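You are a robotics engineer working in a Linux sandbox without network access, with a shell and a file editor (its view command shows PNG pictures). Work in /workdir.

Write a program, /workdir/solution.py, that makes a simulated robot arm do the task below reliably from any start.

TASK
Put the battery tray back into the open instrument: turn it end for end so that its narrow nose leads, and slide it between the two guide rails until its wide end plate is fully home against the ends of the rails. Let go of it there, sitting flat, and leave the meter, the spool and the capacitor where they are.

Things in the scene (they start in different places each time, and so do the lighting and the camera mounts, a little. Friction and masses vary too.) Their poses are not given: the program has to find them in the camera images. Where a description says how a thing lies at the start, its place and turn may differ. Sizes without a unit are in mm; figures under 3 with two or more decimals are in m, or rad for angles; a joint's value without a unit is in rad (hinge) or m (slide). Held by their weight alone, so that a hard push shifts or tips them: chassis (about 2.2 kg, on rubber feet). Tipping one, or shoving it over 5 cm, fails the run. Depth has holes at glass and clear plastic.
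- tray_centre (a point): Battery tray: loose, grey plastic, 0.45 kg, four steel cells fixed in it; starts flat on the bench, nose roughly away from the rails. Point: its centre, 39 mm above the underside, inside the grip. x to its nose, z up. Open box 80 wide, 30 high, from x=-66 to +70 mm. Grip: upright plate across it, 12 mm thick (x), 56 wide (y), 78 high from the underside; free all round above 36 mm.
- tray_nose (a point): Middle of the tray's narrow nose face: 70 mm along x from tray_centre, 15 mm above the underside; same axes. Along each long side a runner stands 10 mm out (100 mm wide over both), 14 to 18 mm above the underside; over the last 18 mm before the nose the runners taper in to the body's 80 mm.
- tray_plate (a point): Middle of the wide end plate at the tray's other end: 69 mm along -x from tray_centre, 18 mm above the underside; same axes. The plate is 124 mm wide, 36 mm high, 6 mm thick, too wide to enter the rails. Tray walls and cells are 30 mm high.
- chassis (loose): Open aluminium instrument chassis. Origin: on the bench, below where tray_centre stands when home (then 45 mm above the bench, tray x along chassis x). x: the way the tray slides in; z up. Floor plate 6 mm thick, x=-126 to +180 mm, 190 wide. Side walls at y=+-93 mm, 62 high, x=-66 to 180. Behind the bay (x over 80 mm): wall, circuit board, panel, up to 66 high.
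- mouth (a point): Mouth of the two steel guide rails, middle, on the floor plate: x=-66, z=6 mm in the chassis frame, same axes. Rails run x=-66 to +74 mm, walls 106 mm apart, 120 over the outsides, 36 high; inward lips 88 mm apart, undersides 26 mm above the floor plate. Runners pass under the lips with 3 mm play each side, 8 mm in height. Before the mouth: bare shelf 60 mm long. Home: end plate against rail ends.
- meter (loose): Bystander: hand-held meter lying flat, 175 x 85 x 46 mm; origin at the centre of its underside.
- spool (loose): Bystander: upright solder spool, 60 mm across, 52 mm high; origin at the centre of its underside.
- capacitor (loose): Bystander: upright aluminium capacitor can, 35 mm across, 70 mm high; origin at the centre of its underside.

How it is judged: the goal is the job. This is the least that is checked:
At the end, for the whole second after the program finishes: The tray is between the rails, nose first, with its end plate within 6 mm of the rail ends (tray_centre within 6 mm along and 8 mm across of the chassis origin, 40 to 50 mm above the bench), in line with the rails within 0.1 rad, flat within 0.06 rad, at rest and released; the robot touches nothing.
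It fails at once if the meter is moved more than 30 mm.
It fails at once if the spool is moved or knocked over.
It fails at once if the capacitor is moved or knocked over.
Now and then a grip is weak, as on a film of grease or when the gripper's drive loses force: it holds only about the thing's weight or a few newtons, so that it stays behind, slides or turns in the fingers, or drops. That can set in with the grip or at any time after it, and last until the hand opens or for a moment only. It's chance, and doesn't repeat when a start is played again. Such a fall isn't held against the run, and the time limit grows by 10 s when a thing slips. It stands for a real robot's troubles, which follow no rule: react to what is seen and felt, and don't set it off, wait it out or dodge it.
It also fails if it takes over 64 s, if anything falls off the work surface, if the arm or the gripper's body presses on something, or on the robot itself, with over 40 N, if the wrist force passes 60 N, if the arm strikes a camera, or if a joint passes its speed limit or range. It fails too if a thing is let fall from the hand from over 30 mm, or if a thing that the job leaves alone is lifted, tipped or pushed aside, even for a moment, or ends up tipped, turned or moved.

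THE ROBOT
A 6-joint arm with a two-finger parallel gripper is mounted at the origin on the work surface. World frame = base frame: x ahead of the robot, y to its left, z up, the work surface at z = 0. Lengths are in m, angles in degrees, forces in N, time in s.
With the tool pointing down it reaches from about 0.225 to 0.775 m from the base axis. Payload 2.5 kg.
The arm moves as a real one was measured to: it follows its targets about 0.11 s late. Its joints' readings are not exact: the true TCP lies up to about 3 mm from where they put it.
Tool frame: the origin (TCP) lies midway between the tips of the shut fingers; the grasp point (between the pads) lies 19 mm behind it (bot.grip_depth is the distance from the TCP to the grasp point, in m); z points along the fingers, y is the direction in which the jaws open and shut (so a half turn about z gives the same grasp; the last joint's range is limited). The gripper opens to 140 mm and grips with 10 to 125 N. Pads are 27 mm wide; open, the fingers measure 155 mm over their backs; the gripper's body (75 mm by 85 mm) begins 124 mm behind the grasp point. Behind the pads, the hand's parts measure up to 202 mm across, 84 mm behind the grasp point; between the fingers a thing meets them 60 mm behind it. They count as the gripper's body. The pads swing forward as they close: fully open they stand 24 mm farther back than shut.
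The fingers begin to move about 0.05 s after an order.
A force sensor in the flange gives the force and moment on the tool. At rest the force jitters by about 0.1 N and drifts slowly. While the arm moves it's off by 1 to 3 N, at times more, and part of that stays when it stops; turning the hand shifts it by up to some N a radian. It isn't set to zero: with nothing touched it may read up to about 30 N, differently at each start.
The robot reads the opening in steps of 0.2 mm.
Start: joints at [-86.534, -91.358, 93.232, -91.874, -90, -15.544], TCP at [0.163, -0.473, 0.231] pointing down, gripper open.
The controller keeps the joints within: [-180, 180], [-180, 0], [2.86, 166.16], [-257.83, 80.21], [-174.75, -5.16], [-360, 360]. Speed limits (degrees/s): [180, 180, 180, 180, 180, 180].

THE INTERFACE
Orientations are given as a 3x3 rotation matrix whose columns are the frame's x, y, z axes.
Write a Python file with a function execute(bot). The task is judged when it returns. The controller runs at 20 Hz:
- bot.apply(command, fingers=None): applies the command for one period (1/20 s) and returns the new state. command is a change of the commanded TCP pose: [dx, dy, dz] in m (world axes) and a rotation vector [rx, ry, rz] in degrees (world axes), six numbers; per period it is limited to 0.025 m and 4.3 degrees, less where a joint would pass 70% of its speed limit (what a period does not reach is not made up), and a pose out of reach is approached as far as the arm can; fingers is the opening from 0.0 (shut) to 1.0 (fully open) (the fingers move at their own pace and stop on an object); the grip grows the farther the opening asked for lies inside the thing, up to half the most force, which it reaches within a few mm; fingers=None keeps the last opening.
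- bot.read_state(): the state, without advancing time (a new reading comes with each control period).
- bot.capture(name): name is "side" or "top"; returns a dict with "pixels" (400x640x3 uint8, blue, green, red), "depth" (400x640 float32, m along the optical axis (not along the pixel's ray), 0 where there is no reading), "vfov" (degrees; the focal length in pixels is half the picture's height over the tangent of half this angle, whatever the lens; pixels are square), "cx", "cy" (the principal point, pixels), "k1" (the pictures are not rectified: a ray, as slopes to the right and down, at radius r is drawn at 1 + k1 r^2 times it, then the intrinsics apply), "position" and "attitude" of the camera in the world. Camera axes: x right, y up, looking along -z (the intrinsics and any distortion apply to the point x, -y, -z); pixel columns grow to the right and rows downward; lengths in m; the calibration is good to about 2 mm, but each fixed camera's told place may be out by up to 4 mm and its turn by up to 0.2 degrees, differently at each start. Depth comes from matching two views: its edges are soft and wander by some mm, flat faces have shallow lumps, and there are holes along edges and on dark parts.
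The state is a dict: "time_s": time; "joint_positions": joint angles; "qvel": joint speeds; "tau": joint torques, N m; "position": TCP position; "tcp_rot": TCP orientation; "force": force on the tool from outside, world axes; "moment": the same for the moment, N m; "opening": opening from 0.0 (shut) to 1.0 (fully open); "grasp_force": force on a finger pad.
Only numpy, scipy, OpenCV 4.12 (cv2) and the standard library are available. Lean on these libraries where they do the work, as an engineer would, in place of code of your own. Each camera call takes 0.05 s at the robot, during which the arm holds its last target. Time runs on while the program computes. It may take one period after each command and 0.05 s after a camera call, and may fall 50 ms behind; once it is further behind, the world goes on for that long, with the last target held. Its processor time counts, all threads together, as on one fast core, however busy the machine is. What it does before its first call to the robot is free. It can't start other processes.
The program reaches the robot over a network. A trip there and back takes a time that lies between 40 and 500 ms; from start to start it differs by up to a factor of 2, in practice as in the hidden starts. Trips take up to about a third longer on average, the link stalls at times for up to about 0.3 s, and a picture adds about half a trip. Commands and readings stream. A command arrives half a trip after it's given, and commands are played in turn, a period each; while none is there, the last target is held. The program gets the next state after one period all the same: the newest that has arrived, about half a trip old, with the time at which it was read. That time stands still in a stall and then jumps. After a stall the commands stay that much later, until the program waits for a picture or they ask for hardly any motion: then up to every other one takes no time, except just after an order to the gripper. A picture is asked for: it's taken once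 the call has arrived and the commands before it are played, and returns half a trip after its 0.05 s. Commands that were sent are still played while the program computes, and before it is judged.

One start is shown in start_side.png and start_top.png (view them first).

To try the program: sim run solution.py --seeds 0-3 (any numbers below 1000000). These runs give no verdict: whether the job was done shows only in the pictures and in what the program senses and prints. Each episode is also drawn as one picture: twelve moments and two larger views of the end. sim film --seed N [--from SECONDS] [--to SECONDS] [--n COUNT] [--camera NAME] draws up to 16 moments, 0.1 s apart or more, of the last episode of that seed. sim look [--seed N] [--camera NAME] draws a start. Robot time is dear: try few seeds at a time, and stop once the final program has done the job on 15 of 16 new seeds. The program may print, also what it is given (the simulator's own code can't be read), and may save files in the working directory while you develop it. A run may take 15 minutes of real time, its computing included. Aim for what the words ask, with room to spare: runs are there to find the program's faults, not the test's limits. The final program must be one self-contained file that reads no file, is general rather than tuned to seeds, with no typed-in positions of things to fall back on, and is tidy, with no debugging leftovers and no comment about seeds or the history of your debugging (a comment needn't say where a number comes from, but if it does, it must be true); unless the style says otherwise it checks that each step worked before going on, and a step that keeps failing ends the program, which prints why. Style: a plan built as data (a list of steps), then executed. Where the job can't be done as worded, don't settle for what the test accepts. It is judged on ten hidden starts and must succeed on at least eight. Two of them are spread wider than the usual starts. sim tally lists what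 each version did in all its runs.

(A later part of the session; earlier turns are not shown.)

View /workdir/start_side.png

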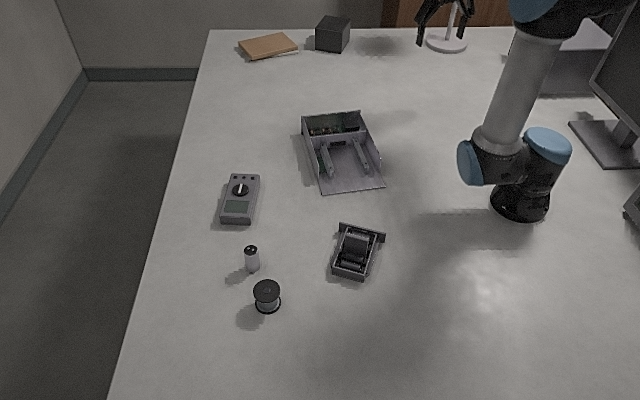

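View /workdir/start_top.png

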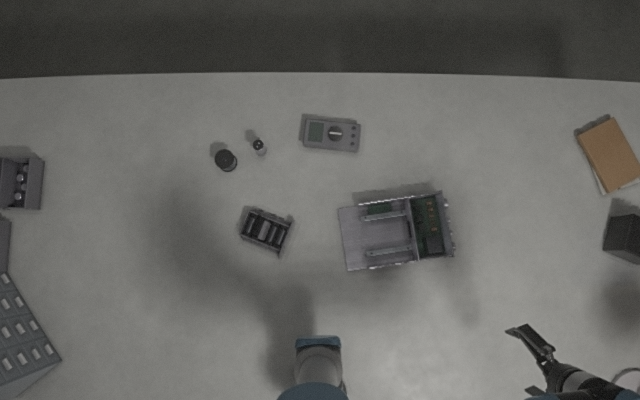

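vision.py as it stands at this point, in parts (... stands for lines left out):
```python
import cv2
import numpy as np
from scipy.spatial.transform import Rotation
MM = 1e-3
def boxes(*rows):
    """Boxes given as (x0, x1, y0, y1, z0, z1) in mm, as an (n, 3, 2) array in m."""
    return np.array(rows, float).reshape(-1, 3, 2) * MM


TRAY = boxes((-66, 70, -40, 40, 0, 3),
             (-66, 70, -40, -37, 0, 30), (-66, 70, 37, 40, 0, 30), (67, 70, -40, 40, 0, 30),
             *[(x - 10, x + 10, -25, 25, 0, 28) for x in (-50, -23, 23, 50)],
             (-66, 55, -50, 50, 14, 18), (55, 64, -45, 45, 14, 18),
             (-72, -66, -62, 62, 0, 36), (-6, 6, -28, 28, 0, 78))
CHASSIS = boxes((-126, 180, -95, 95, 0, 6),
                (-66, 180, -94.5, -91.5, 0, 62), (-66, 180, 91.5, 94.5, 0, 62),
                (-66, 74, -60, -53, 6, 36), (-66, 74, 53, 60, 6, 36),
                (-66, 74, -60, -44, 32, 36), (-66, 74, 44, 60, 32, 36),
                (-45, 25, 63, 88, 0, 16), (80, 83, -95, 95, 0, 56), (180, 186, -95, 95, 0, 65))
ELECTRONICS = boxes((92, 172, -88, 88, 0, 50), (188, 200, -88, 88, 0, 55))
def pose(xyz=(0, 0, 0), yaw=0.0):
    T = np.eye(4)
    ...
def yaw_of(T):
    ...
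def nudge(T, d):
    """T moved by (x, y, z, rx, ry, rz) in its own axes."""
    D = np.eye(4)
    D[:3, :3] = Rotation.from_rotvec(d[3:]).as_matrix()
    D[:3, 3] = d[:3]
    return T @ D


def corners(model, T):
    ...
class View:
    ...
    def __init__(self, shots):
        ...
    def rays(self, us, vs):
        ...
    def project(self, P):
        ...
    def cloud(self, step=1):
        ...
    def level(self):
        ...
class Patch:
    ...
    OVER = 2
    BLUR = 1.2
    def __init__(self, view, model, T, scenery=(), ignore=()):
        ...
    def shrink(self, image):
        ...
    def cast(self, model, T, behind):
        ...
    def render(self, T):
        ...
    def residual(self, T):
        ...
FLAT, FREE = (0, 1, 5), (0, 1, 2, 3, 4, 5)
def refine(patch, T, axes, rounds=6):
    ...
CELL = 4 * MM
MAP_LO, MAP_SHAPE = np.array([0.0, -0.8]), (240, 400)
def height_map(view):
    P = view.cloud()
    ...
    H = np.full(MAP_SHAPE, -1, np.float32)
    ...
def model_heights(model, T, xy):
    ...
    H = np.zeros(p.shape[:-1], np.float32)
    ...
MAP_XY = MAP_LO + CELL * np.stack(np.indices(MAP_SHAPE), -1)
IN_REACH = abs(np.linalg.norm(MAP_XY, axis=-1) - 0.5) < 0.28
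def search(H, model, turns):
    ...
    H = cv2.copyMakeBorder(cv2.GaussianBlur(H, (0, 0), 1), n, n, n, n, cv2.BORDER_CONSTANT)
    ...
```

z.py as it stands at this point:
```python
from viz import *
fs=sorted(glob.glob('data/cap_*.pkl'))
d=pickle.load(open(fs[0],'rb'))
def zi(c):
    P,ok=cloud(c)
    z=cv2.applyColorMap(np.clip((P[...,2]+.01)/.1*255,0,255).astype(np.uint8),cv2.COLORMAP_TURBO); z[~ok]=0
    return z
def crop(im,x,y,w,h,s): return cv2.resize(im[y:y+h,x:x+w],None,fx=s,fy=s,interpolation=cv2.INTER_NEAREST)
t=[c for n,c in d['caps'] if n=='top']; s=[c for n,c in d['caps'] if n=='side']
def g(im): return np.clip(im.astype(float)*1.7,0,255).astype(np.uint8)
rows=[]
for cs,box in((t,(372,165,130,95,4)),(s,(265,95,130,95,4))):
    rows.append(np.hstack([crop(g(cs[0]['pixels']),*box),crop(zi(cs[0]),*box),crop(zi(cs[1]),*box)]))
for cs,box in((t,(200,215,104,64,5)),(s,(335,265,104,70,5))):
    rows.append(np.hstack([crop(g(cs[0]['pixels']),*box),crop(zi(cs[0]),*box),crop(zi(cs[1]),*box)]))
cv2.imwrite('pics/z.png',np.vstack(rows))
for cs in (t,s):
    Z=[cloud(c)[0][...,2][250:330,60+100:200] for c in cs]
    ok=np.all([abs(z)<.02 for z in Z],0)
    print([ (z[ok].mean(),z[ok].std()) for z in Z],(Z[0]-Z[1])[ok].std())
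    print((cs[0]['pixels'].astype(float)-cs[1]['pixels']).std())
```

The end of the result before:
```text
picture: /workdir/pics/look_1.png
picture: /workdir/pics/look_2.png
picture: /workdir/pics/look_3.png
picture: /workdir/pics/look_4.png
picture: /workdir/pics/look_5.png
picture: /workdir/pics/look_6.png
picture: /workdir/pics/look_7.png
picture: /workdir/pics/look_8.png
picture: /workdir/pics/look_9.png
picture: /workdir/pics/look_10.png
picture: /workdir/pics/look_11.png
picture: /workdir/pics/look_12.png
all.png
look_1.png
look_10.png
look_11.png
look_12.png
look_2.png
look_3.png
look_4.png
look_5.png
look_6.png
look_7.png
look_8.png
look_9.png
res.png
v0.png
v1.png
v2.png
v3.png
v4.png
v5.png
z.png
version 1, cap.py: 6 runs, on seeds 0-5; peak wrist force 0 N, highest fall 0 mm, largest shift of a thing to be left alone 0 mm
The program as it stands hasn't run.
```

```bash
cd /workdir; python3 -c "
import cv2,numpy as np
im=[cv2.imread(f'pics/look_{i}.png') for i in range(1,13)];print(im[0].shape)
im=[cv2.resize(i,(640,400))[60:340,110:560] for i in im]
cv2.imwrite('pics/all.png',np.vstack([np.hstack(im[k:k+3]) for k in (0,3,6,9)]))"
```

View /workdir/pics/all.png

```text
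(400, 640, 3)
```

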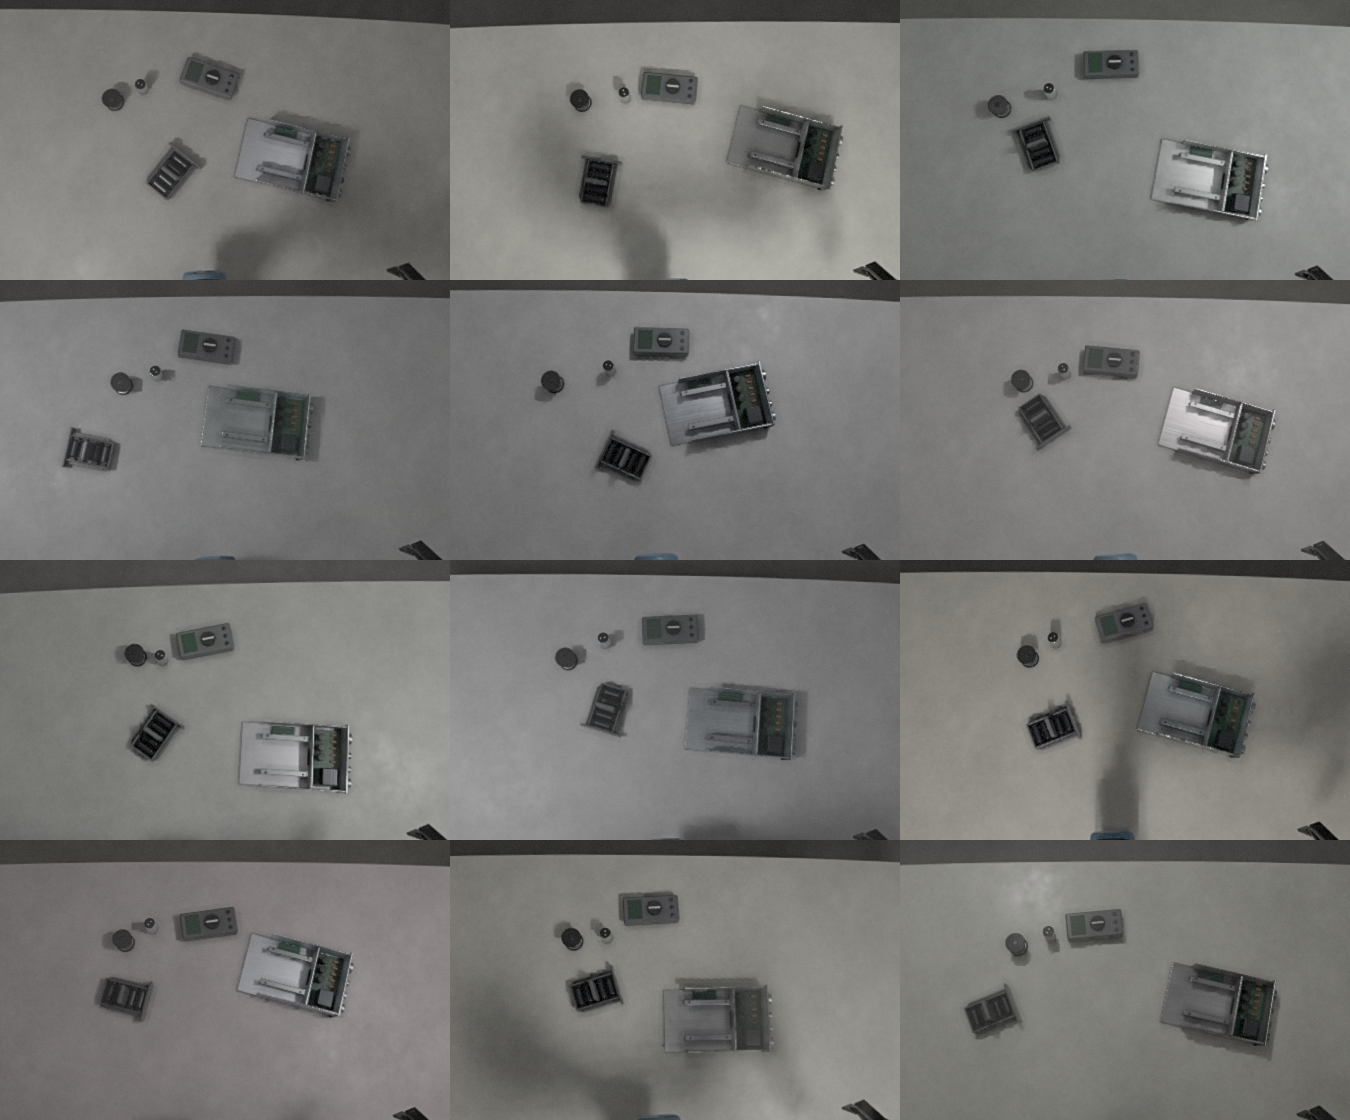

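```bash
cd /workdir; cat > solution.py <<'E'
"""Put the battery tray back between the guide rails of the open instrument.

The tray and the chassis are found by fitting box models to the depth pictures. The tray is
taken by its grip, carried low round the bystanders, measured again in the hand in front of the
rails, and slid home by feel. PLAN, at the end of the file, lists the steps.
"""
from collections import Counter, namedtuple
from itertools import product

import cv2
import numpy as np
from scipy.spatial.transform import Rotation, Slerp

MM = 1e-3
PERIOD = 0.05
CAMERAS = ("top", "side")


class StepFailed(Exception):
    """A step's check did not pass."""


def require(condition, reason):
    if not condition:
        raise StepFailed(reason)


# ---------------------------------------------------------------- geometry

def boxes(*rows):
    """Boxes given as (x0, x1, y0, y1, z0, z1) in mm, as an (n, 3, 2) array in m."""
    return np.array(rows, float).reshape(-1, 3, 2) * MM


# The tray's frame is on its underside, below tray_centre.
TRAY = boxes((-66, 70, -40, 40, 0, 3),
             (-66, 70, -40, -37, 0, 30), (-66, 70, 37, 40, 0, 30), (67, 70, -40, 40, 0, 30),
             *[(x - 10, x + 10, -25, 25, 0, 28) for x in (-50, -23, 23, 50)],
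             (-66, 55, -50, 50, 14, 18), (55, 64, -45, 45, 14, 18),
             (-72, -66, -62, 62, 0, 36), (-6, 6, -28, 28, 0, 78))
TRAY_OUTLINE = MM * np.array([(-72, -62), (-66, -62), (-66, -50), (52, -50), (70, -40), (70, 40),
                              (52, 50), (-66, 50), (-66, 62), (-72, 62), (-72, -62)])
CHASSIS = boxes((-126, 180, -95, 95, 0, 6),
                (-66, 180, -94.5, -91.5, 0, 62), (-66, 180, 91.5, 94.5, 0, 62),
                (-66, 74, -60, -53, 6, 36), (-66, 74, 53, 60, 6, 36),
                (-66, 74, -60, -44, 32, 36), (-66, 74, 44, 60, 32, 36),
                (-45, 25, 63, 88, 0, 16), (80, 83, -95, 95, 0, 56), (180, 186, -95, 95, 0, 65))
CHASSIS_BULK = boxes((-66, 195, -95, 95, 0, 66))
ELECTRONICS = boxes((92, 172, -88, 88, 0, 50), (188, 200, -88, 88, 0, 55))
HAND = boxes((-18, 18, -30, 30, -50, 3), (-28, 28, -60, 60, -90, -45), (-48, 48, -80, 80, -300, -85))

FLOOR = 6 * MM              # top of the chassis floor plate
SLIDE_HEIGHT = 10 * MM      # of the tray's underside: the runners have 4 mm above and below
CARRY_HEIGHT = 16 * MM      # low, so that a tray that slips lands flat
NOSE_AT_MOUTH = -136 * MM   # chassis x of the tray when its nose reaches the rails
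PINCH_HEIGHT = 42 * MM      # of the fingertips over the tray's underside
HOVER_HEIGHT = 125 * MM     # of the fingertips, clear of everything on the bench
GRIP_THICKNESS = 12 * MM
FULL_OPENING = 140 * MM
OPEN = 56 * MM / FULL_OPENING


def pose(xyz=(0, 0, 0), yaw=0.0):
    T = np.eye(4)
    T[:3, :3] = Rotation.from_euler("z", yaw).as_matrix()
    T[:3, 3] = xyz
    return T


def yaw_of(T):
    return np.arctan2(T[1, 0], T[0, 0])


def tilt_of(T):
    return np.arccos(min(1.0, abs(T[2, 2])))


def wrap(angle):
    return (angle + np.pi) % (2 * np.pi) - np.pi


def relative(frame, T):
    return np.linalg.inv(frame) @ T


def shifted(T, xyz):
    return pose(xyz) @ T


def nudge(T, d):
    """T moved by (x, y, z, rx, ry, rz) in its own axes."""
    D = np.eye(4)
    D[:3, :3] = Rotation.from_rotvec(d[3:]).as_matrix()
    D[:3, 3] = d[:3]
    return T @ D


def corners(model, T):
    pick = np.array(list(np.ndindex(2, 2, 2)))
    return model[:, np.arange(3), pick] @ T[:3, :3].T + T[:3, 3]


def grown(model, margin):
    return model + [[-margin, margin], [-margin, margin], [0, 0]]


# ---------------------------------------------------------------- fitting models to depth

class View:
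    """Averaged depth pictures of one camera, levelled so that the bench is at z = 0."""

    def __init__(self, shots):
        shot = shots[0]
        stack = np.array([s["depth"] for s in shots])
        count = (stack > 0).sum(0)
        self.depth = np.float32(stack.sum(0) / np.maximum(count, 1))
        self.valid = count * 2 > len(shots)
        self.focal = stack.shape[1] / 2 / np.tan(np.radians(shot["vfov"]) / 2)
        self.centre = np.array([shot["cx"], shot["cy"]])
        self.k1 = shot["k1"]
        self.R = np.array(shot["attitude"], float)
        self.origin = np.array(shot["position"], float)
        self.level()

    def rays(self, us, vs):
        """World directions of unit depth through a grid of pixel positions."""
        xd, yd = np.meshgrid(np.float32((us - self.centre[0]) / self.focal),
                             np.float32((vs - self.centre[1]) / self.focal))
        rd2, scale = xd * xd + yd * yd, np.float32(1)
        for _ in range(4):
            scale = 1 + np.float32(self.k1) * rd2 / scale ** 2
        return np.stack([xd / scale, -yd / scale, -np.ones_like(xd)], -1) @ np.float32(self.R.T)

    def project(self, P):
        q = (P - self.origin) @ self.R
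        xy = np.stack([-q[..., 0], q[..., 1]], -1) / q[..., 2:]
        return self.centre + self.focal * xy * (1 + self.k1 * (xy ** 2).sum(-1, keepdims=True))

    def cloud(self, step=1):
        h, w = self.depth.shape
        rays = self.rays(np.arange(0, w, step), np.arange(0, h, step))
        return (self.origin + rays * self.depth[::step, ::step, None])[self.valid[::step, ::step]]

    def level(self):
        P = self.cloud(3)
        P = P[(np.hypot(P[:, 0], P[:, 1]) < 0.85) & (P[:, 0] > 0.2)]
        A = np.c_[P[:, :2], np.ones(len(P))]
        plane = np.zeros(3)
        for band in (15 * MM, 6 * MM, 4 * MM):
            on = abs(P[:, 2] - A @ plane) < band
            plane = np.linalg.lstsq(A[on], P[on, 2], rcond=None)[0]
        self.R = Rotation.from_rotvec([-plane[1], plane[0], 0]).as_matrix() @ self.R
        self.origin[2] -= plane @ [*self.origin[:2], 1]


class Patch:
    """The part of a view around a model, against which renderings of the model are compared.

    scenery and ignore are (model, pose) pairs: the first are drawn too, the second masked out.
    """
    OVERSAMPLE = 2
    SOFTNESS = 1.2  # of the depth edges, in pixels

    def __init__(self, view, model, T, scenery=(), ignore=()):
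        self.view, self.model = view, model
        uv = view.project(corners(model, T).reshape(-1, 3))
        limit = np.array(view.depth.shape[::-1])
        self.lo = np.clip(uv.min(0).astype(int) - 7, 0, limit - 2)
        hi = np.clip(uv.max(0).astype(int) + 8, self.lo + 2, limit)
        self.size = tuple(int(n) for n in hi - self.lo)
        window = np.s_[self.lo[1]:hi[1], self.lo[0]:hi[0]]
        self.seen = view.depth[window]
        self.rays = view.rays(*(start - 0.5 + (np.arange(n * self.OVERSAMPLE) + 0.5) / self.OVERSAMPLE
                                for start, n in zip(self.lo, self.size)))
        self.backdrop = np.float32(-view.origin[2]) / self.rays[..., 2]
        for other in scenery:
            self.backdrop = self.cast(*other, self.backdrop)
        own = self.cast(model, T, self.backdrop)
        height = view.origin[2] + self.shrink(self.rays[..., 2]) * self.seen
        hidden = view.valid[window] & (height > T[2, 3] + 0.1)
        for other in ignore:
            hidden |= self.shrink(np.float32(self.cast(*other, own) < own)) > 0
        near = self.shrink(np.float32(own < self.backdrop)) > 0
        self.use = view.valid[window] & dilated(near, 5) & ~dilated(hidden, 1)
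        require(self.use.sum() > 200, "the camera's view of it is blocked")

    def shrink(self, image):
        return cv2.resize(image, self.size, interpolation=cv2.INTER_AREA)

    def cast(self, model, T, behind):
        """A depth picture of the model's boxes drawn over the picture behind."""
        depth = behind.copy()
        eye = (self.view.origin - T[:3, 3]) @ T[:3, :3]
        local = self.rays @ np.float32(T[:3, :3])
        inverse = np.ascontiguousarray(np.moveaxis(1 / np.where(local == 0, np.float32(1e-9), local), -1, 0))
        uv = (self.view.project(corners(model, T)) - self.lo + 0.5) * self.OVERSAMPLE
        spans = np.maximum(np.c_[uv.min(1) - 1, uv.max(1) + 2], 0).astype(int)
        for box, (u0, v0, u1, v1) in zip(np.float32(model - eye[:, None]), spans):
            a = inverse[:, v0:v1, u0:u1] * box[:, 0, None, None]
            b = inverse[:, v0:v1, u0:u1] * box[:, 1, None, None]
            enter, leave = np.minimum(a, b).max(0), np.maximum(a, b).min(0)
            part = depth[v0:v1, u0:u1]
            np.copyto(part, enter, where=(enter < leave) & (enter < part))
        return depth

    def residual(self, T, smoothing):
        drawn = cv2.GaussianBlur(self.shrink(self.cast(self.model, T, self.backdrop)), (0, 0), self.SOFTNESS)
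        error = (drawn - self.seen) * self.use
        return (cv2.GaussianBlur(error, (0, 0), smoothing) if smoothing else error)[self.use]


def dilated(mask, radius):
    return cv2.dilate(np.uint8(mask), np.ones((2 * radius + 1,) * 2)) > 0


FLAT, FREE = [0, 1, 5], [0, 1, 2, 3, 4, 5]
COARSE, FINE = (3, 1.5), (0, 0)
GOOD_FIT = 5.5 * MM
Fit = namedtuple("Fit", "pose error")


def fit(views, model, T, axes, stages, **context):
    """Robust Gauss-Newton fit of a model's pose to views; each stage is a smoothing in pixels."""
    steps = np.diag([1.5 * MM] * 3 + [0.02] * 3)[axes]
    for smoothing in stages:
        patches = [Patch(view, model, T, **context) for view in views]

        def residual(at):
            return np.concatenate([p.residual(at, smoothing) for p in patches])

        J = np.array([residual(nudge(T, s)) - residual(nudge(T, -s)) for s in steps]).T / 2
        for _ in range(3):
            r = residual(T)
            weighted = J / (1 + (r[:, None] / (6 * MM + 4 * MM * smoothing)) ** 2)
            d = np.linalg.lstsq(weighted.T @ J, -weighted.T @ r, rcond=None)[0]
            T = nudge(T, np.clip(d, -5, 5) @ steps)
    return Fit(T, np.minimum(abs(residual(T)), 20 * MM).mean())


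# ---------------------------------------------------------------- maps of the bench

CELL = 4 * MM
MAP_ORIGIN, MAP_SHAPE = np.array([0.0, -0.8]), (240, 400)
MAP_XY = MAP_ORIGIN + CELL * np.stack(np.indices(MAP_SHAPE), -1)
REACH = (0.23, 0.78)


def height_map(view):
    """Heights of the things on the bench; the arm is left out."""
    P = view.cloud()
    ij = np.round((P[:, :2] - MAP_ORIGIN) / CELL).astype(int)
    keep = (ij >= 0).all(1) & (ij < MAP_SHAPE).all(1) & (P[:, 2] > -0.02) & (P[:, 2] < 0.1)
    H = np.full(MAP_SHAPE, -1, np.float32)
    np.maximum.at(H, tuple(ij[keep].T), np.float32(P[keep, 2]))
    for _ in range(2):
        H = np.where(H < -0.5, cv2.dilate(H, np.ones((3, 3))), H)
    return np.maximum(H, 0)


def top_view(model, T, xy=MAP_XY):
    """Heights of a model over a grid of places."""
    x, y = np.moveaxis((xy - T[:2, 3]) @ T[:2, :2], -1, 0)
    H = np.zeros(x.shape, np.float32)
    for (x0, x1), (y0, y1), (_, top) in grown(model, CELL / 4):
        inside = (x >= x0) & (x <= x1) & (y >= y0) & (y <= y1)
        H[inside] = np.maximum(H[inside], top)
    return H


def search(H, model, turns, stride):
    """The pose within reach at which a model's top view differs least from a height map."""
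    n = int(np.linalg.norm(corners(model, np.eye(4))[..., :2], axis=-1).max() / CELL / stride) + 4
    xy = CELL * (np.stack(np.indices((2 * n * stride + 1,) * 2), -1) - n * stride)
    upright = top_view(model, np.eye(4), xy)
    layers = np.dstack([cv2.GaussianBlur(upright, (0, 0), stride), np.float32(dilated(upright > 0, 3))])
    H = np.pad(cv2.GaussianBlur(H, (0, 0), stride)[::stride, ::stride], n)
    places = MAP_XY[::stride, ::stride]
    radius = np.linalg.norm(places, axis=-1)
    out_of_reach = (radius < REACH[0]) | (radius > REACH[1])
    best_cost, best = np.inf, None
    for yaw in np.arange(turns) * 360 / turns:
        turned = cv2.warpAffine(layers, cv2.getRotationMatrix2D((n * stride,) * 2, yaw, 1), upright.shape)
        template, mask = cv2.split(turned[::stride, ::stride])
        cost = (cv2.matchTemplate(H * H, mask, cv2.TM_CCORR) + (template ** 2).sum()
                - 2 * cv2.matchTemplate(H, template, cv2.TM_CCORR))
        cost[out_of_reach] = np.inf
        at = np.unravel_index(cost.argmin(), cost.shape)
        if cost[at] < best_cost:
            best_cost, best = cost[at], pose((*places[at], 0), np.radians(yaw))
    return best


def distance_map(occupied):
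    return cv2.distanceTransform(np.uint8(~occupied), cv2.DIST_L2, cv2.DIST_MASK_PRECISE) * CELL


def clearance(distances, xy, yaw):
    """The least distance on a map under the tray's outline, for arrays of places and turns."""
    edge = np.concatenate([np.linspace(a, b, int(np.linalg.norm(b - a) / (20 * MM)) + 1, endpoint=False)
                           for a, b in zip(TRAY_OUTLINE, TRAY_OUTLINE[1:])]) @ [1, 1j]
    z = ((xy - MAP_ORIGIN) @ [1, 1j])[..., None] + np.exp(1j * yaw)[..., None] * edge
    i = np.clip(np.rint(z.real / CELL).astype(int), 0, MAP_SHAPE[0] - 1)
    j = np.clip(np.rint(z.imag / CELL).astype(int), 0, MAP_SHAPE[1] - 1)
    return distances[i, j].min(-1)


def plan_route(start, goal, tall, shelf):
    """Tray poses along the best of a family of curves, each with several timings of the turn."""
    t = np.linspace(0, 1, 33)
    a, b = start[:2, 3], goal[:2, 3]
    grid = np.linspace(-0.3, 0.3, 9)
    bends = (a + b) / 2 + np.array(list(product(grid, grid)))
    xy = np.outer((1 - t) ** 2, a) + (2 * t * (1 - t))[:, None] * bends[:, None] + np.outer(t ** 2, b)
    radius = np.linalg.norm(xy, axis=-1)
    xy = xy[(radius.min(1) >= min(0.3, *radius[0, [0, -1]])) & (radius.max(1) <= max(0.74, *radius[0, [0, -1]]))]
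    require(len(xy), "no route lies within reach")
    turn = wrap(yaw_of(goal) - yaw_of(start))
    timings = [np.clip((t - t0) / (t1 - t0), 0, 1)
               for t0, t1 in ((0, 1), (0, 0.6), (0.15, 0.85), (0.3, 0.7), (0.4, 1))]
    xy, yaw = np.broadcast_arrays(xy[:, None], (yaw_of(start) + turn * np.array(timings))[None, ..., None])
    xy, yaw = xy.reshape(-1, len(t), 2), yaw[..., 0].reshape(-1, len(t))
    room, shelf_room = clearance(tall, xy, yaw), clearance(shelf, xy, yaw)
    needed = min(15 * MM, room[0, 0] - CELL, room[0, -1] - CELL)
    cost = (np.linalg.norm(np.diff(xy, axis=1), axis=-1).sum(1)
            + 6 * (np.maximum(1 - room / (55 * MM), 0) ** 2).mean(1)
            + 1.5 * np.maximum(1 - shelf_room / (15 * MM), 0).mean(1))
    cost[room.min(1) < max(needed, CELL)] = np.inf
    best = cost.argmin()
    require(np.isfinite(cost[best]), "there is no clear route to the rails")
    return [pose((*p, goal[2, 3]), angle) for p, angle in zip(xy[best], yaw[best])]


# ---------------------------------------------------------------- the arm

class Arm:
    """Keeps track of the commanded pose and streams smooth motions to the robot."""
    TURN_RATE = np.radians(65)
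    RAMP = 0.35

    def __init__(self, bot):
        self.bot = bot
        self.state = bot.read_state()
        self.target = self.measured()
        self.forces = [self.state["force"]]

    def measured(self):
        T = pose(self.state["position"])
        T[:3, :3] = self.state["tcp_rot"]
        return T

    def gap(self):
        return self.state["opening"] * FULL_OPENING

    def force(self, periods=2):
        return np.mean(self.forces[-periods:], axis=0)

    def step(self, T, fingers=None):
        turn = Rotation.from_matrix(T[:3, :3] @ self.target[:3, :3].T).as_rotvec(degrees=True)
        self.state = self.bot.apply(np.r_[T[:3, 3] - self.target[:3, 3], turn], fingers)
        self.target = T
        self.forces.append(self.state["force"])

    def wait(self, seconds, fingers=None):
        """Hold still until the readings are that much later."""
        until = self.state["time_s"] + seconds
        while self.state["time_s"] < until:
            self.step(self.target, fingers)

    def settle(self):
        """Hold still until the readings show the arm at rest on its target."""
        until = self.state["time_s"] + 1.5
        while self.state["time_s"] < until:
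            self.step(self.target)
            error = relative(self.target, self.measured())
            if (np.linalg.norm(error[:3, 3]) < 0.6 * MM and abs(yaw_of(error)) < 0.004
                    and abs(self.state["qvel"]).max() < 0.6):
                return
        self.target = self.measured()

    def follow(self, path, speed, fingers=None, stop=lambda: False):
        """Move through poses and settle; returns False if stop() ended the motion early."""
        path = np.array([self.target, *path])
        turns = Rotation.from_matrix(path[:, :3, :3])
        spans = np.maximum(np.linalg.norm(np.diff(path[:, :3, 3], axis=0), axis=1) / speed,
                           (turns[1:] * turns[:-1].inv()).magnitude() / self.TURN_RATE)
        knots = np.r_[0, np.cumsum(spans + 1e-6)]
        pace = np.convolve(np.ones(int(knots[-1] / PERIOD) + 1), np.ones(round(self.RAMP / PERIOD)))
        times = np.minimum(np.cumsum(pace) / pace.sum() * knots[-1], knots[-1])
        poses = np.tile(np.eye(4), (len(times), 1, 1))
        poses[:, :3, :3] = Slerp(knots, turns)(times).as_matrix()
        poses[:, :3, 3] = np.transpose([np.interp(times, knots, p) for p in path[:, :3, 3].T])
        for T in poses:
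            self.step(T, fingers)
            if stop():
                self.settle()
                return False
        self.settle()
        return not stop()

    def move(self, T, speed, **options):
        return self.follow([T], speed, **options)

    def swing_to(self, T, fingers=None):
        """Move the empty hand to T on an arc round the base."""
        a, b = (complex(*p[:2, 3]) for p in (self.target, T))
        turn = Slerp([0, 1], Rotation.from_matrix([self.target[:3, :3], T[:3, :3]]))
        path = []
        for s in np.linspace(0, 1, 21)[1:]:
            z = a * (b / a) ** s
            path.append(pose((z.real, z.imag, (1 - s) * self.target[2, 3] + s * T[2, 3])))
            path[-1][:3, :3] = turn(s).as_matrix()
        self.follow(path, 0.4, fingers)

    def at(self, T):
        error = relative(T, self.measured())
        return np.linalg.norm(error[:3, 3]) < 2 * MM and abs(yaw_of(error)) < 0.015

    def bump_guard(self, limit):
        """A test for the force having changed by more than limit from what it is now."""
        rest = self.force()
        return lambda: np.linalg.norm(self.force() - rest) > limit


# ---------------------------------------------------------------- the job

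class Job:
    """What is known of the scene, and the steps of the plan."""

    def __init__(self, bot):
        self.bot, self.arm = bot, Arm(bot)
        self.lookout = self.arm.target[:3, 3].copy()
        self.camera_shift = dict.fromkeys(CAMERAS, np.zeros(3))
        self.chassis = self.tray = self.heights = self.bystanders = None
        self.grip = None  # the hand's pose in the tray's frame, while the fingers are shut

    def view(self, camera, shots):
        view = View([self.bot.capture(camera) for _ in range(shots)])
        view.origin += self.camera_shift[camera]
        return view

    def held_tray(self):
        """The commanded pose of the held tray in the chassis frame."""
        return relative(self.chassis, self.arm.target @ np.linalg.inv(self.grip))

    def hand_for(self, x, y, z):
        """The hand's pose that holds the tray in line with the rails at a place in the chassis frame."""
        return self.chassis @ pose((x, y, z)) @ self.grip

    def holding(self):
        return abs(self.arm.gap() - GRIP_THICKNESS) < 5 * MM

    def between_rails(self, tray):
        return tray[0, 3] > NOSE_AT_MOUTH - 10 * MM and abs(tray[1, 3]) < 20 * MM and abs(yaw_of(tray)) < 0.3

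    def find_tray(self, views):
        """Search the bench and the bay for the tray, and tell its ends apart."""
        fixed = top_view(grown(CHASSIS[1:], 4 * MM), self.chassis) + top_view(grown(ELECTRONICS, 10 * MM), self.chassis)
        loose = np.maximum(self.heights - top_view(CHASSIS[:1], self.chassis), 0) * (fixed == 0)
        guess = search(loose, TRAY, 36, 1)
        guess[2, 3] = top_view(CHASSIS[:1], self.chassis, guess[None, :2, 3])[0]
        ends = [fit(views, TRAY, guess @ pose(yaw=yaw), FLAT, (1.5, 0), scenery=[(CHASSIS, self.chassis)])
                for yaw in (0, np.pi)]
        return min(ends, key=lambda end: end.error).pose

    def match_cameras(self, views):
        """Shift both cameras halfway to each other, judging by where they see the two things."""
        places = [[fit([view], CHASSIS, self.chassis, FLAT, FINE, ignore=[(ELECTRONICS, self.chassis)]).pose[:3, 3],
                   fit([view], TRAY, self.tray, FLAT, FINE).pose[:3, 3]] for view in views]
        places = np.mean(places, axis=1)
        for camera, view, place in zip(CAMERAS, views, places):
            self.camera_shift[camera] = places.mean(0) - place
            view.origin += self.camera_shift[camera]

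    def survey(self):
        """Measure the chassis and the tray, with the arm out of the way."""
        first = self.bystanders is None
        views = [self.view(camera, 3 if first else 2) for camera in CAMERAS]
        self.heights = height_map(views[0])
        if first:
            guess = search(self.heights, np.r_[CHASSIS, ELECTRONICS[:1] * [[1], [1], [0.6]]], 48, 2)
            self.chassis = fit(views[:1], CHASSIS, guess, FLAT, COARSE, ignore=[(ELECTRONICS, guess)]).pose
        self.tray = self.find_tray(views)
        if first:
            self.match_cameras(views)
        chassis = fit(views, CHASSIS, self.chassis, FLAT, FINE[:1] if first else (2, 0),
                      scenery=[(TRAY, self.tray)], ignore=[(ELECTRONICS, self.chassis)])
        require(chassis.error < GOOD_FIT, "the chassis was not found")
        self.chassis = chassis.pose
        tray = fit(views, TRAY, self.tray, FLAT if first else FREE, FINE, scenery=[(CHASSIS, self.chassis)])
        require(tray.error < GOOD_FIT and tilt_of(tray.pose) < 0.3, "the tray was not found lying upright")
        self.tray = tray.pose
        if tilt_of(self.tray) < 0.03:
            support = FLOOR if self.tray[2, 3] > FLOOR / 2 else 0
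            self.tray = pose((*self.tray[:2, 3], support), yaw_of(self.tray))
        if first:
            known = top_view(grown(TRAY, 10 * MM), self.tray) + top_view(grown(CHASSIS, 12 * MM), self.chassis)
            self.bystanders = (cv2.medianBlur(self.heights, 3) > 14 * MM) & (known == 0)

    def reach(self):
        """Bring the open fingers down on both faces of the grip."""
        arm = self.arm
        turn = wrap(yaw_of(self.chassis) - yaw_of(self.tray))
        grips = [pose((0, 0, PINCH_HEIGHT), yaw) @ np.diag([1.0, -1, -1, 1]) for yaw in (np.pi / 2, -np.pi / 2)]

        def effort(grip):
            swing = wrap(yaw_of(self.tray @ grip) - yaw_of(arm.target))
            joints = np.radians(arm.state["joint_positions"])
            wrist = joints[5] - joints[0] - swing - np.array([0, turn])
            return abs(swing) + 10 * (abs(wrist).max() > np.radians(280))

        self.pinch = min(grips, key=effort)
        hand = self.tray @ self.pinch
        above = shifted(hand, (0, 0, HOVER_HEIGHT - hand[2, 3]))
        arm.swing_to(above, OPEN)
        if not arm.at(above):
            arm.move(above, 0.1)
        require(arm.at(above), "the hand did not get above the tray")
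        require(arm.move(hand, 0.07, stop=arm.bump_guard(8)), "the fingers met something on the way down")

    def grasp(self):
        arm = self.arm
        self.grip = self.pinch
        self.unloaded = arm.force(3)
        until = arm.state["time_s"] + 2.5
        while arm.state["time_s"] < until and arm.gap() > GRIP_THICKNESS + 3 * MM:
            arm.step(arm.target, 0.0)
        arm.wait(0.3)
        require(self.holding(), "the fingers did not shut on the grip")

    def lift(self):
        arm = self.arm
        height = SLIDE_HEIGHT if self.between_rails(self.held_tray()) else CARRY_HEIGHT
        arm.move(pose((*self.tray[:2, 3], height), yaw_of(self.tray)) @ self.grip, 0.04)
        arm.wait(0.15)
        require(self.holding(), "the tray slipped out of the fingers")

    def carry(self):
        """Take the tray round the bystanders to a place before the rails, nose first."""
        arm = self.arm
        if self.between_rails(self.held_tray()):
            return
        others = distance_map(self.bystanders)
        stations = [self.chassis @ pose((x, 0, CARRY_HEIGHT)) for x in np.linspace(-216, -156, 7) * MM]
        room = clearance(others, np.array([T[:2, 3] for T in stations]), np.array(yaw_of(self.chassis)))
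        station = stations[np.minimum(room, 25 * MM).argmax()]
        tall = distance_map(self.bystanders | (top_view(CHASSIS_BULK, self.chassis) > 0))
        shelf = distance_map(top_view(CHASSIS[:1], self.chassis) > 0)
        route = plan_route(self.chassis @ self.held_tray(), station, tall, shelf)
        bumped = arm.bump_guard(12)
        arrived = arm.follow([T @ self.grip for T in route], 0.15, stop=lambda: bumped() or not self.holding())
        require(self.holding(), "the tray slipped out of the fingers")
        require(arrived and arm.at(station @ self.grip), "the tray was stopped on its way")

    def check_grip(self):
        """Measure the held tray with the camera that also saw the rails, so that its errors cancel."""
        hand = self.arm.measured()
        expected = hand @ np.linalg.inv(self.grip)
        seen = fit([self.view("side", 3)], TRAY, expected, FREE, COARSE + FINE,
                   scenery=[(CHASSIS, self.chassis)], ignore=[(HAND, hand)])
        self.seen = seen
        offset = relative(expected, seen.pose)
        require(seen.error < GOOD_FIT and np.linalg.norm(offset[:2, 3]) < 20 * MM, "the tray is not in the hand")
        require(abs(offset[2, 3]) < 3.5 * MM and tilt_of(offset) < 0.045 and abs(yaw_of(offset)) < 0.06,
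                "the tray has slipped in the fingers")
        self.grip = shifted(self.grip, (-offset[0, 3], -offset[1, 3], 0))
E
cat > dev.py <<'E'
import pickle,time,numpy as np
np.set_printoptions(precision=2,suppress=True,linewidth=170)
S={}
exec(compile(open('/workdir/solution.py').read(),'solution.py','exec'),S)
globals().update({k:v for k,v in S.items() if k not in('execute','__builtins__')})
def f(T): return np.r_[T[:3,3]*1e3,np.degrees(Rotation.from_matrix(T[:3,:3]).as_euler('xyz'))]
class Log:
    def __init__(s,bot): s.b=bot;s.log=[];s.caps=[];s.tag='';s.grip_depth=bot.grip_depth
    def apply(s,c,fingers=None):
        st=s.b.apply(c,fingers);s.log.append((s.tag,np.array(c),fingers,st));return st
    def read_state(s): return s.b.read_state()
    def capture(s,n):
        c=s.b.capture(n);s.caps.append((s.tag,n,c));return c
E
cat > exp1.py <<'E'
exec(open('/workdir/dev.py').read())
def execute(bot):
    L=Log(bot);j=Job(L);arm=j.arm
    try:
        for n in 'survey reach grasp lift carry check_grip'.split():
            L.tag=n
            try: getattr(j,n)()
            finally: print(n,'t %.2f'%bot.read_state()['time_s'],'F',arm.force(),'gap %.1f'%(arm.gap()*1e3),'gf %.1f'%arm.state['grasp_force'],'err',f(relative(arm.target,arm.measured())))
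            if n=='survey': print(f(j.chassis),f(j.tray),j.camera_shift)
            if n=='carry': exp=arm.measured()@np.linalg.inv(j.grip)
        print('inhand',f(relative(exp,j.seen.pose)),j.seen.error)
        L.tag='in'
        arm.move(j.hand_for(-.145,0,.010),.05,stop=arm.bump_guard(6))
        R=j.chassis[:3,:3];F0=arm.force()
        print('ok',arm.move(j.hand_for(-.03,0,.010),.03,stop=arm.bump_guard(6)),(arm.force()-F0)@R)
        for nm,base,d in(('y+',-.03,(0,1,0)),('y-',-.03,(0,-1,0)),('z-',-.03,(0,0,-1)),('x+',-.005,(1,0,0))):
            L.tag=nm;p=np.array([base,0,.010]);arm.move(j.hand_for(*p),.03);arm.wait(.2);F0=arm.force();out=[]
            for i in range(80):
                p=p+np.array(d)*.00015;arm.step(j.hand_for(*p))
                F=(arm.force(1)-F0)@R
                out.append(np.r_[p*1e3,f(relative(j.chassis,arm.measured()@np.linalg.inv(j.grip)))[:3],F])
                if np.linalg.norm(F)>6:break
            for i in range(10):
                arm.step(arm.target);out.append(np.r_[p*1e3,f(relative(j.chassis,arm.measured()@np.linalg.inv(j.grip)))[:3],(arm.force(1)-F0)@R])
            print(nm);print(np.array(out)[-24::2])
    finally:
        pickle.dump((L.log,L.caps),open('/workdir/data/run_%d.pkl'%int(time.time()*1000),'wb'))
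E
cat > t3.py <<'E'
exec(open('/workdir/dev.py').read())
import glob
cv2.setNumThreads(1)
class Fake:
    def __init__(s,d): s.d=d;s.i={'top':0,'side':0}
    def read_state(s): return s.d['state']
    def capture(s,n):
        c=[c for m,c in s.d['caps'] if m==n];s.i[n]+=1;return c[(s.i[n]-1)%len(c)]
for fn in sorted(glob.glob('data/cap_*.pkl')):
    j=Job(Fake(pickle.load(open(fn,'rb'))));t=time.process_time();j.survey();t1=time.process_time()
    print(f(j.chassis),f(j.tray),j.camera_shift['top']*1e3,t1-t)
    j.survey();t2=time.process_time()
    print(f(j.chassis),f(j.tray),t2-t1)
    tall = distance_map(j.bystanders | (top_view(CHASSIS_BULK, j.chassis) > 0));shelf = distance_map(top_view(CHASSIS[:1], j.chassis) > 0)
    r=plan_route(j.tray,j.chassis@pose((-.216,0,.016)),tall,shelf)
    print(clearance(tall,np.array([T[:2,3] for T in r]),np.array([yaw_of(T) for T in r]))*1e3,time.process_time()-t2)
E
OMP_NUM_THREADS=1 python3 t3.py
```

```text
[ 536.95 -287.79    0.      0.      0.    -87.08] [428.58 271.71   0.     0.     0.   -91.09] [-0.69  0.59  0.  ] 1.311332922
[ 536.66 -286.96    0.      0.      0.    -87.02] [428.42 272.11   0.     0.     0.   -91.32] 1.082704198
[208.   204.16 204.98 201.95 200.04 198.92 201.16 201.32 202.27 205.72 207.54 207.88 210.45 209.38 204.35 200.   200.   196.   192.17 189.06 190.07 188.3  187.36 176.
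 164.   156.   144.   132.   123.22 112.   100.    88.09  80.  ] 0.0940410909999998
[ 583.3  -218.8     0.      0.      0.   -106.77] [535.98 390.89   0.     0.     0.   -73.33] [-0.14  0.03  0.  ] 1.7667250690000005
[ 583.29 -219.      0.      0.      0.   -106.94] [535.86 390.96   0.     0.     0.   -73.31] 1.1533587699999996
[ 11.31  32.25  52.61  72.99  93.38 101.98 105.91 107.7  108.66 104.   100.72 100.   100.    96.08  98.06  97.32  96.75  96.33  92.35  85.51  80.1   72.    68.12  61.19
  60.93  61.06  59.46  65.12  68.12  62.1   54.41  49.48  41.76] 0.06811124599999996
[ 638.4  -190.67    0.      0.      0.    -74.14] [480.95 152.43   0.     0.     0.   -43.72] [ 1.11 -3.49  0.  ] 1.342894554
[ 638.22 -191.3     0.      0.      0.    -74.2 ] [480.44 152.59   0.     0.     0.   -43.77] 0.9835963890000006
[157.28 156.82 155.33 152.32 151.42 148.43 147.51 148.   145.6  144.22 141.87 144.94 143.11 141.36 144.94 143.11 144.22 143.22 141.76 137.93 132.97 128.06 124.06 119.33
 115.45 110.63 106.28 101.98  97.41  93.38  88.54  83.52  79.7 ] 0.07851658299999897
[ 552.89 -341.33    0.      0.      0.   -103.91] [476.01 357.62   0.     0.     0.    66.14] [1.64 1.53 0.  ] 1.782211478999999
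[ 553.01 -341.42    0.      0.      0.   -103.96] [475.91 357.6    0.     0.     0.    65.84] 1.1977081900000002
[175.86 167.09 156.21 148.22 144.   137.46 132.97 122.38 116.07 112.07 115.45 113.14 110.63 104.69 102.53 107.7  116.   127.31 135.88 136.   129.55 122.38 117.71 116.
 116.   112.29 116.48 120.33 116.48 104.69  92.    84.85  77.67] 0.09934646199999975
[ 528.13 -301.17    0.      0.      0.   -104.63] [ 498.32  200.77    0.      0.      0.   -123.88] [ 1.89 -1.63  0.  ] 1.8158910329999998
[ 528.85 -301.88    0.      0.      0.   -104.69] [ 498.72  200.48    0.      0.      0.   -123.62] 1.2432900389999997
[144.   144.06 140.51 141.42 138.85 136.82 139.14 138.16 141.36 141.42 145.44 146.48 148.05 153.15 154.4  150.63 146.7  144.5  139.71 137.46 132.97 128.25 126.49 121.46
 118.46 113.77 109.84 105.91 104.08 100.08  95.08  88.54  77.67] 0.09134740700000066
[ 511.28 -132.89    0.      0.      0.    -97.22] [440.54 177.06   0.     0.     0.   -44.41] [0.66 0.26 0.  ] 1.4588335769999983
[ 511.01 -134.34    0.      0.      0.    -97.25] [440.21 176.92   0.     0.     0.   -44.32] 1.04351823
[160.2  156.21 152.21 148.22 144.22 140.51 140.51 136.53 132.54 128.56 125.03 125.03 121.06 117.1  117.1  113.14 109.84 109.84 105.91 101.98 101.98  98.95  98.95  95.08
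  95.08  92.    92.    88.    88.    84.    81.58  80.    77.67] 0.07567198000000275
```

```bash
cd /workdir; python3 - <<'E'
s=open('solution.py').read()
s=s.replace('''            known = top_view(grown(TRAY, 10 * MM), self.tray) + top_view(grown(CHASSIS, 12 * MM), self.chassis)
            self.bystanders = (cv2.medianBlur(self.heights, 3) > 14 * MM) & (known == 0)
''','''            self.map_bystanders()
''')
s=s.replace('''    def survey(self):''','''    def map_bystanders(self):
        """Mark whatever stands on the bench and is more than a blurred edge of the tray or the chassis."""
        apart = distance_map(top_view(TRAY, self.tray) + top_view(CHASSIS, self.chassis) > 0)
        raised = (cv2.medianBlur(self.heights, 3) > 14 * MM) & (apart > 10 * MM)
        _, blobs = cv2.connectedComponents(np.uint8(raised))
        self.bystanders = np.isin(blobs, blobs[raised & (apart > 24 * MM)])

    def survey(self):''')
open('solution.py','w').write(s)
E
OMP_NUM_THREADS=1 python3 t3.py | sed -n 5,8p; sim run exp1.py --seeds 10-11
```

```text
[ 583.3  -218.8     0.      0.      0.   -106.77] [535.98 390.89   0.     0.     0.   -73.33] [-0.14  0.03  0.  ] 1.2499801809999997
[ 583.29 -219.      0.      0.      0.   -106.94] [535.86 390.96   0.     0.     0.   -73.31] 1.0742163170000003
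[120.33 111.57 108.   104.   101.98 101.98 105.91 107.7  108.66 104.   100.72 100.   100.    96.08  98.06  97.32  96.75  96.33  92.35  85.51  80.1   72.    68.12  61.19
  60.93  61.06  59.46  65.12  68.12  62.1   54.41  49.48  41.76] 0.05848180000000003
seed 10: ran (33.45 s, 0.37 s of it while the program computed)
  peaks (forces smoothed over 0.04 s; joint_speed as a share of its limit): {'wrist_N': 12.23, 'joint_speed': 0.42}
  printed:
    survey t 2.16 F [ 3.37 16.3   9.5 ] gap 139.9 gf 0.0 err [0. 0. 0. 0. 0. 0.]
    [ 526.71 -218.31    0.      0.      0.   -102.27] [463.35 119.43   0.     0.     0.   143.73] {'top': array([0., 0., 0.]), 'side': array([-0., -0.,  0.])}
    reach t 6.67 F [ 4.87 17.99 10.06] gap 55.9 gf 0.0 err [ 0.03  0.03 -0.09 -0.01  0.01  0.  ]
    grasp t 7.42 F [ 5.3  17.61 12.83] gap 10.1 gf 61.8 err [-0.12 -0.22 -0.24  0.04 -0.02  0.  ]
    lift t 8.67 F [ 5.04 18.43  5.95] gap 10.1 gf 60.9 err [ 0.18  0.26  0.31 -0.05  0.03  0.  ]
    carry t 11.21 F [ 3.73 14.15  5.13] gap 10.1 gf 60.9 err [-0.34 -0.    0.39  0.   -0.06  0.03]
    check_grip t 12.18 F [ 3.73 14.15  5.13] gap 10.1 gf 60.9 err [-0.34 -0.    0.39  0.   -0.06  0.03]
    inhand [-0.84 -1.04 -0.78  1.94  0.75 -0.26] 0.0026640333
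    ok True [ 0.72 -0.54 -0.11]
    y+
    [[-30.     3.9   10.   -30.11   2.71   9.64  -0.1   -0.05   0.99]
     [-30.     4.2   10.   -30.12   3.01   9.65  -0.29   0.01   0.74]
     [-30.     4.5   10.   -30.12   3.28   9.63  -0.02  -0.81   0.84]
     [-30.     4.8   10.   -30.12   3.39   9.56   0.4   -1.75   1.18]
     [-30.     5.1   10.   -30.12   3.52   9.49   0.29  -2.92   1.28]
     [-30.     5.4   10.   -30.12   3.64   9.43   0.56  -4.51   1.54]
     [-30.     5.7   10.   -30.12   3.75   9.36   0.5   -5.34   1.97]
     [-30.     5.85  10.   -30.14   3.87   9.29   0.52  -6.58   1.82]
     [-30.     5.85  10.   -30.13   4.     9.21   0.7   -7.96   2.09]
     [-30.     5.85  10.   -30.12   4.1    9.15   0.53  -8.77   2.1 ]
     [-30.     5.85  10.   -30.12   4.12   9.1    0.69  -9.4    2.48]
     [-30.     5.85  10.   -30.12   4.13   9.12   0.65  -9.53   2.51]]
    y-
    [[-30.    -2.1   10.   -30.11  -1.57   9.64   0.58  -0.28   0.22]
     [-30.    -2.4   10.   -30.11  -1.86   9.64   0.59   0.67  -0.07]
     [-30.    -2.7   10.   -30.12  -2.     9.71   0.33   1.59  -0.18]
     [-30.    -3.    10.   -30.14  -2.14   9.78  -0.17   2.52  -0.5 ]
     [-30.    -3.3   10.   -30.15  -2.26   9.85  -0.1    3.26  -0.21]
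     [-30.    -3.6   10.   -30.17  -2.41   9.93  -0.49   4.45  -0.38]
     [-30.    -3.9   10.   -30.2   -2.53   9.99  -0.28   5.08  -0.34]
     [-30.    -4.05  10.   -30.21  -2.66  10.06  -0.52   6.56  -0.39]
     [-30.    -4.05  10.   -30.24  -2.79  10.14  -0.53   7.83  -0.59]
     [-30.    -4.05  10.   -30.26  -2.92  10.21  -0.61   8.75  -0.61]
     [-30.    -4.05  10.   -30.28  -2.95  10.24  -0.72   8.84  -0.43]
     [-30.    -4.05  10.   -30.28  -2.97  10.24  -1.04   8.89  -1.11]]
    z-
    [[-30.     0.     7.75 -30.12  -0.33   8.28  -0.11   0.03  -0.07]
     [-30.     0.     7.45 -30.11  -0.33   7.96  -0.43   0.3    0.04]
     [-30.     0.     7.15 -30.12  -0.33   7.65  -0.58   0.43   0.11]
     [-30.     0.     6.85 -30.12  -0.33   7.35  -0.44   0.31   0.  ]
     [-30.     0.     6.55 -30.11  -0.31   7.08  -0.59  -0.14   0.74]
     [-30.     0.     6.25 -30.09  -0.21   6.9   -1.1   -0.45   2.61]
     [-30.     0.     5.95 -30.07  -0.11   6.73  -1.35  -1.     4.95]
     [-30.     0.     5.8  -30.     0.01   6.66  -1.25  -2.59   8.23]
     [-30.     0.     5.8  -29.94   0.17   6.61  -1.44  -3.3   12.04]
     [-30.     0.     5.8  -29.89   0.3    6.58  -1.54  -3.64  15.29]
     [-30.     0.     5.8  -29.87   0.36   6.57  -1.76  -3.77  15.75]
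     [-30.     0.     5.8  -29.87   0.36   6.57  -2.11  -4.18  15.69]]
    x+
    [[-0.05  0.   10.   -1.04 -0.33  9.63 -0.16 -0.26  0.68]
     [ 0.25  0.   10.   -0.78 -0.33  9.63 -0.78  0.09  0.93]
     [ 0.55  0.   10.   -0.64 -0.33  9.6  -1.78  0.35  1.09]
     [ 0.85  0.   10.   -0.52 -0.31  9.57 -3.35  0.45  0.8 ]
     [ 1.15  0.   10.   -0.39 -0.31  9.54 -3.85  0.69  0.33]
     [ 1.45  0.   10.   -0.28 -0.31  9.5  -4.91  0.86  0.06]
     [ 1.75  0.   10.   -0.16 -0.3   9.47 -5.62  1.48 -0.05]
     [ 1.9   0.   10.   -0.04 -0.29  9.43 -6.47  1.08 -0.44]
     [ 1.9   0.   10.    0.05 -0.28  9.4  -8.07  1.37 -0.28]
     [ 1.9   0.   10.    0.16 -0.26  9.37 -8.84  1.45 -0.78]
     [ 1.9   0.   10.    0.17 -0.25  9.35 -9.16  1.68 -1.09]
     [ 1.9   0.   10.    0.18 -0.25  9.34 -9.48  1.8  -0.94]]
seed 11: ran (35.4 s, 0.33 s of it while the program computed)
  peaks (forces smoothed over 0.04 s; joint_speed as a share of its limit): {'wrist_N': 10.1, 'joint_speed': 0.44}
  printed:
    survey t 1.94 F [-7.36  4.84 -5.81] gap 139.9 gf 0.0 err [ 0.  0.  0. -0.  0.  0.]
    [ 580.38 -324.96    0.      0.      0.   -106.47] [465.79 219.28   0.     0.     0.   170.77] {'top': array([ 0., -0.,  0.]), 'side': array([-0.,  0.,  0.])}
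    reach t 6.59 F [-8.7   5.51 -5.34] gap 55.9 gf 0.0 err [ 0.02  0.07 -0.12 -0.01  0.   -0.  ]
    grasp t 7.29 F [-8.59  5.67 -2.5 ] gap 10.1 gf 61.9 err [-0.07 -0.23 -0.22  0.04 -0.02  0.  ]
    lift t 9.69 F [ -8.51   4.43 -11.18] gap 10.1 gf 60.9 err [ 0.   -0.   -0.01  0.    0.   -0.  ]
    carry t 13.74 F [ -4.95   4.65 -11.52] gap 10.1 gf 60.9 err [-0.11 -0.31  0.19  0.09 -0.11  0.01]
    check_grip t 14.59 F [ -4.95   4.65 -11.52] gap 10.1 gf 60.9 err [-0.11 -0.31  0.19  0.09 -0.11  0.01]
    inhand [ 3.02 -2.35 -1.71 -0.74  0.34  0.06] 0.0027758777
    ok True [ 0.87  0.9  -0.19]
    y+
    [[-30.     2.25  10.   -30.43   1.37   9.83  -0.08  -0.43   0.43]
     [-30.     2.55  10.   -30.43   1.67   9.83  -0.36  -0.61   0.68]
     [-30.     2.85  10.   -30.43   1.98   9.84  -0.19  -0.58   0.54]
     [-30.     3.15  10.   -30.42   2.2    9.81  -0.    -1.81   0.66]
     [-30.     3.45  10.   -30.43   2.33   9.73  -0.07  -2.88   0.76]
     [-30.     3.75  10.   -30.43   2.46   9.68  -0.4   -4.21   1.11]
     [-30.     4.05  10.   -30.43   2.59   9.61  -0.26  -5.25   0.92]
     [-30.     4.2   10.   -30.42   2.7    9.53  -0.33  -6.67   1.44]
     [-30.     4.2   10.   -30.42   2.82   9.45  -0.24  -7.79   1.57]
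     [-30.     4.2   10.   -30.4    3.09   9.42  -0.06  -6.81   0.75]
     [-30.     4.2   10.   -30.39   3.15   9.42  -0.3   -6.87   0.64]
     [-30.     4.2   10.   -30.4    3.18   9.43   0.13  -6.97   1.04]]
    y-
    [[-30.    -3.15  10.   -30.43  -2.45   9.84  -0.62  -0.27   0.24]
     [-30.    -3.45  10.   -30.43  -2.64   9.89  -0.54   0.43   0.43]
     [-30.    -3.75  10.   -30.44  -2.78   9.95  -0.9    1.31   0.26]
     [-30.    -4.05  10.   -30.46  -2.92  10.02  -0.51   2.17   0.05]
     [-30.    -4.35  10.   -30.5   -3.06  10.09  -0.61   3.41  -0.19]
     [-30.    -4.65  10.   -30.52  -3.2   10.16  -0.62   4.35  -0.7 ]
     [-30.    -4.95  10.   -30.54  -3.32  10.23  -0.62   5.68  -0.87]
     [-30.    -5.1   10.   -30.58  -3.45  10.31  -0.68   7.39  -0.88]
     [-30.    -5.1   10.   -30.57  -3.7   10.34  -0.     7.12  -1.17]
     [-30.    -5.1   10.   -30.54  -4.02  10.3   -0.25   6.72  -1.16]
     [-30.    -5.1   10.   -30.54  -4.09  10.3    0.07   6.7   -1.04]
     [-30.    -5.1   10.   -30.54  -4.09  10.31  -0.15   6.84  -1.06]]
    z-
    [[-30.     0.     7.6  -30.44  -0.1    8.21  -0.44   0.5    0.25]
     [-30.     0.     7.3  -30.42  -0.09   7.93  -0.46   0.71   0.03]
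     [-30.     0.     7.   -30.42  -0.1    7.62  -0.62   1.11   0.13]
     [-30.     0.     6.7  -30.42  -0.05   7.38   0.15   0.73   0.96]
     [-30.     0.     6.4  -30.38   0.03   7.2   -0.41   0.65   2.16]
     [-30.     0.     6.1  -30.35   0.13   7.04  -0.86   0.3    3.4 ]
     [-30.     0.     5.8  -30.32   0.23   6.88  -1.16   0.4    5.35]
     [-30.     0.     5.65 -30.26   0.36   6.81  -1.04  -0.42   8.22]
     [-30.     0.     5.65 -30.21   0.48   6.76  -1.43  -1.17  11.16]
     [-30.     0.     5.65 -30.15   0.59   6.73  -1.62  -1.55  12.77]
     [-30.     0.     5.65 -30.14   0.62   6.73  -1.39  -1.86  12.68]
     [-30.     0.     5.65 -30.14   0.61   6.74  -1.51  -1.29  12.87]]
    x+
    [[ 3.25  0.   10.    2.01 -0.07  9.84  0.21  0.42  0.37]
     [ 3.55  0.   10.    2.14 -0.07  9.79 -1.09  0.25  0.27]
     [ 3.85  0.   10.    2.29 -0.08  9.75 -2.01  0.72  0.23]
     [ 4.15  0.   10.    2.4  -0.07  9.72 -2.83  0.53 -0.15]
     [ 4.45  0.   10.    2.51 -0.05  9.68 -4.01  0.64 -0.09]
     [ 4.75  0.   10.    2.63 -0.04  9.66 -4.77  0.68 -0.73]
     [ 5.05  0.   10.    2.74 -0.01  9.64 -5.51  0.94 -0.52]
     [ 5.2   0.   10.    2.84 -0.01  9.59 -6.67  1.49 -0.85]
     [ 5.2   0.   10.    2.95  0.    9.55 -7.59  1.51 -0.65]
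     [ 5.2   0.   10.    3.28  0.01  9.58 -6.79  1.16 -0.89]
     [ 5.2   0.   10.    3.35 -0.    9.56 -6.81  1.19 -0.76]
     [ 5.2   0.   10.    3.35  0.    9.56 -6.62  1.31 -0.93]]
seed 10 drawn, picture: /workdir/pics/film_8_10.png
seed 11 drawn, picture: /workdir/pics/film_8_11.png
2 run
```

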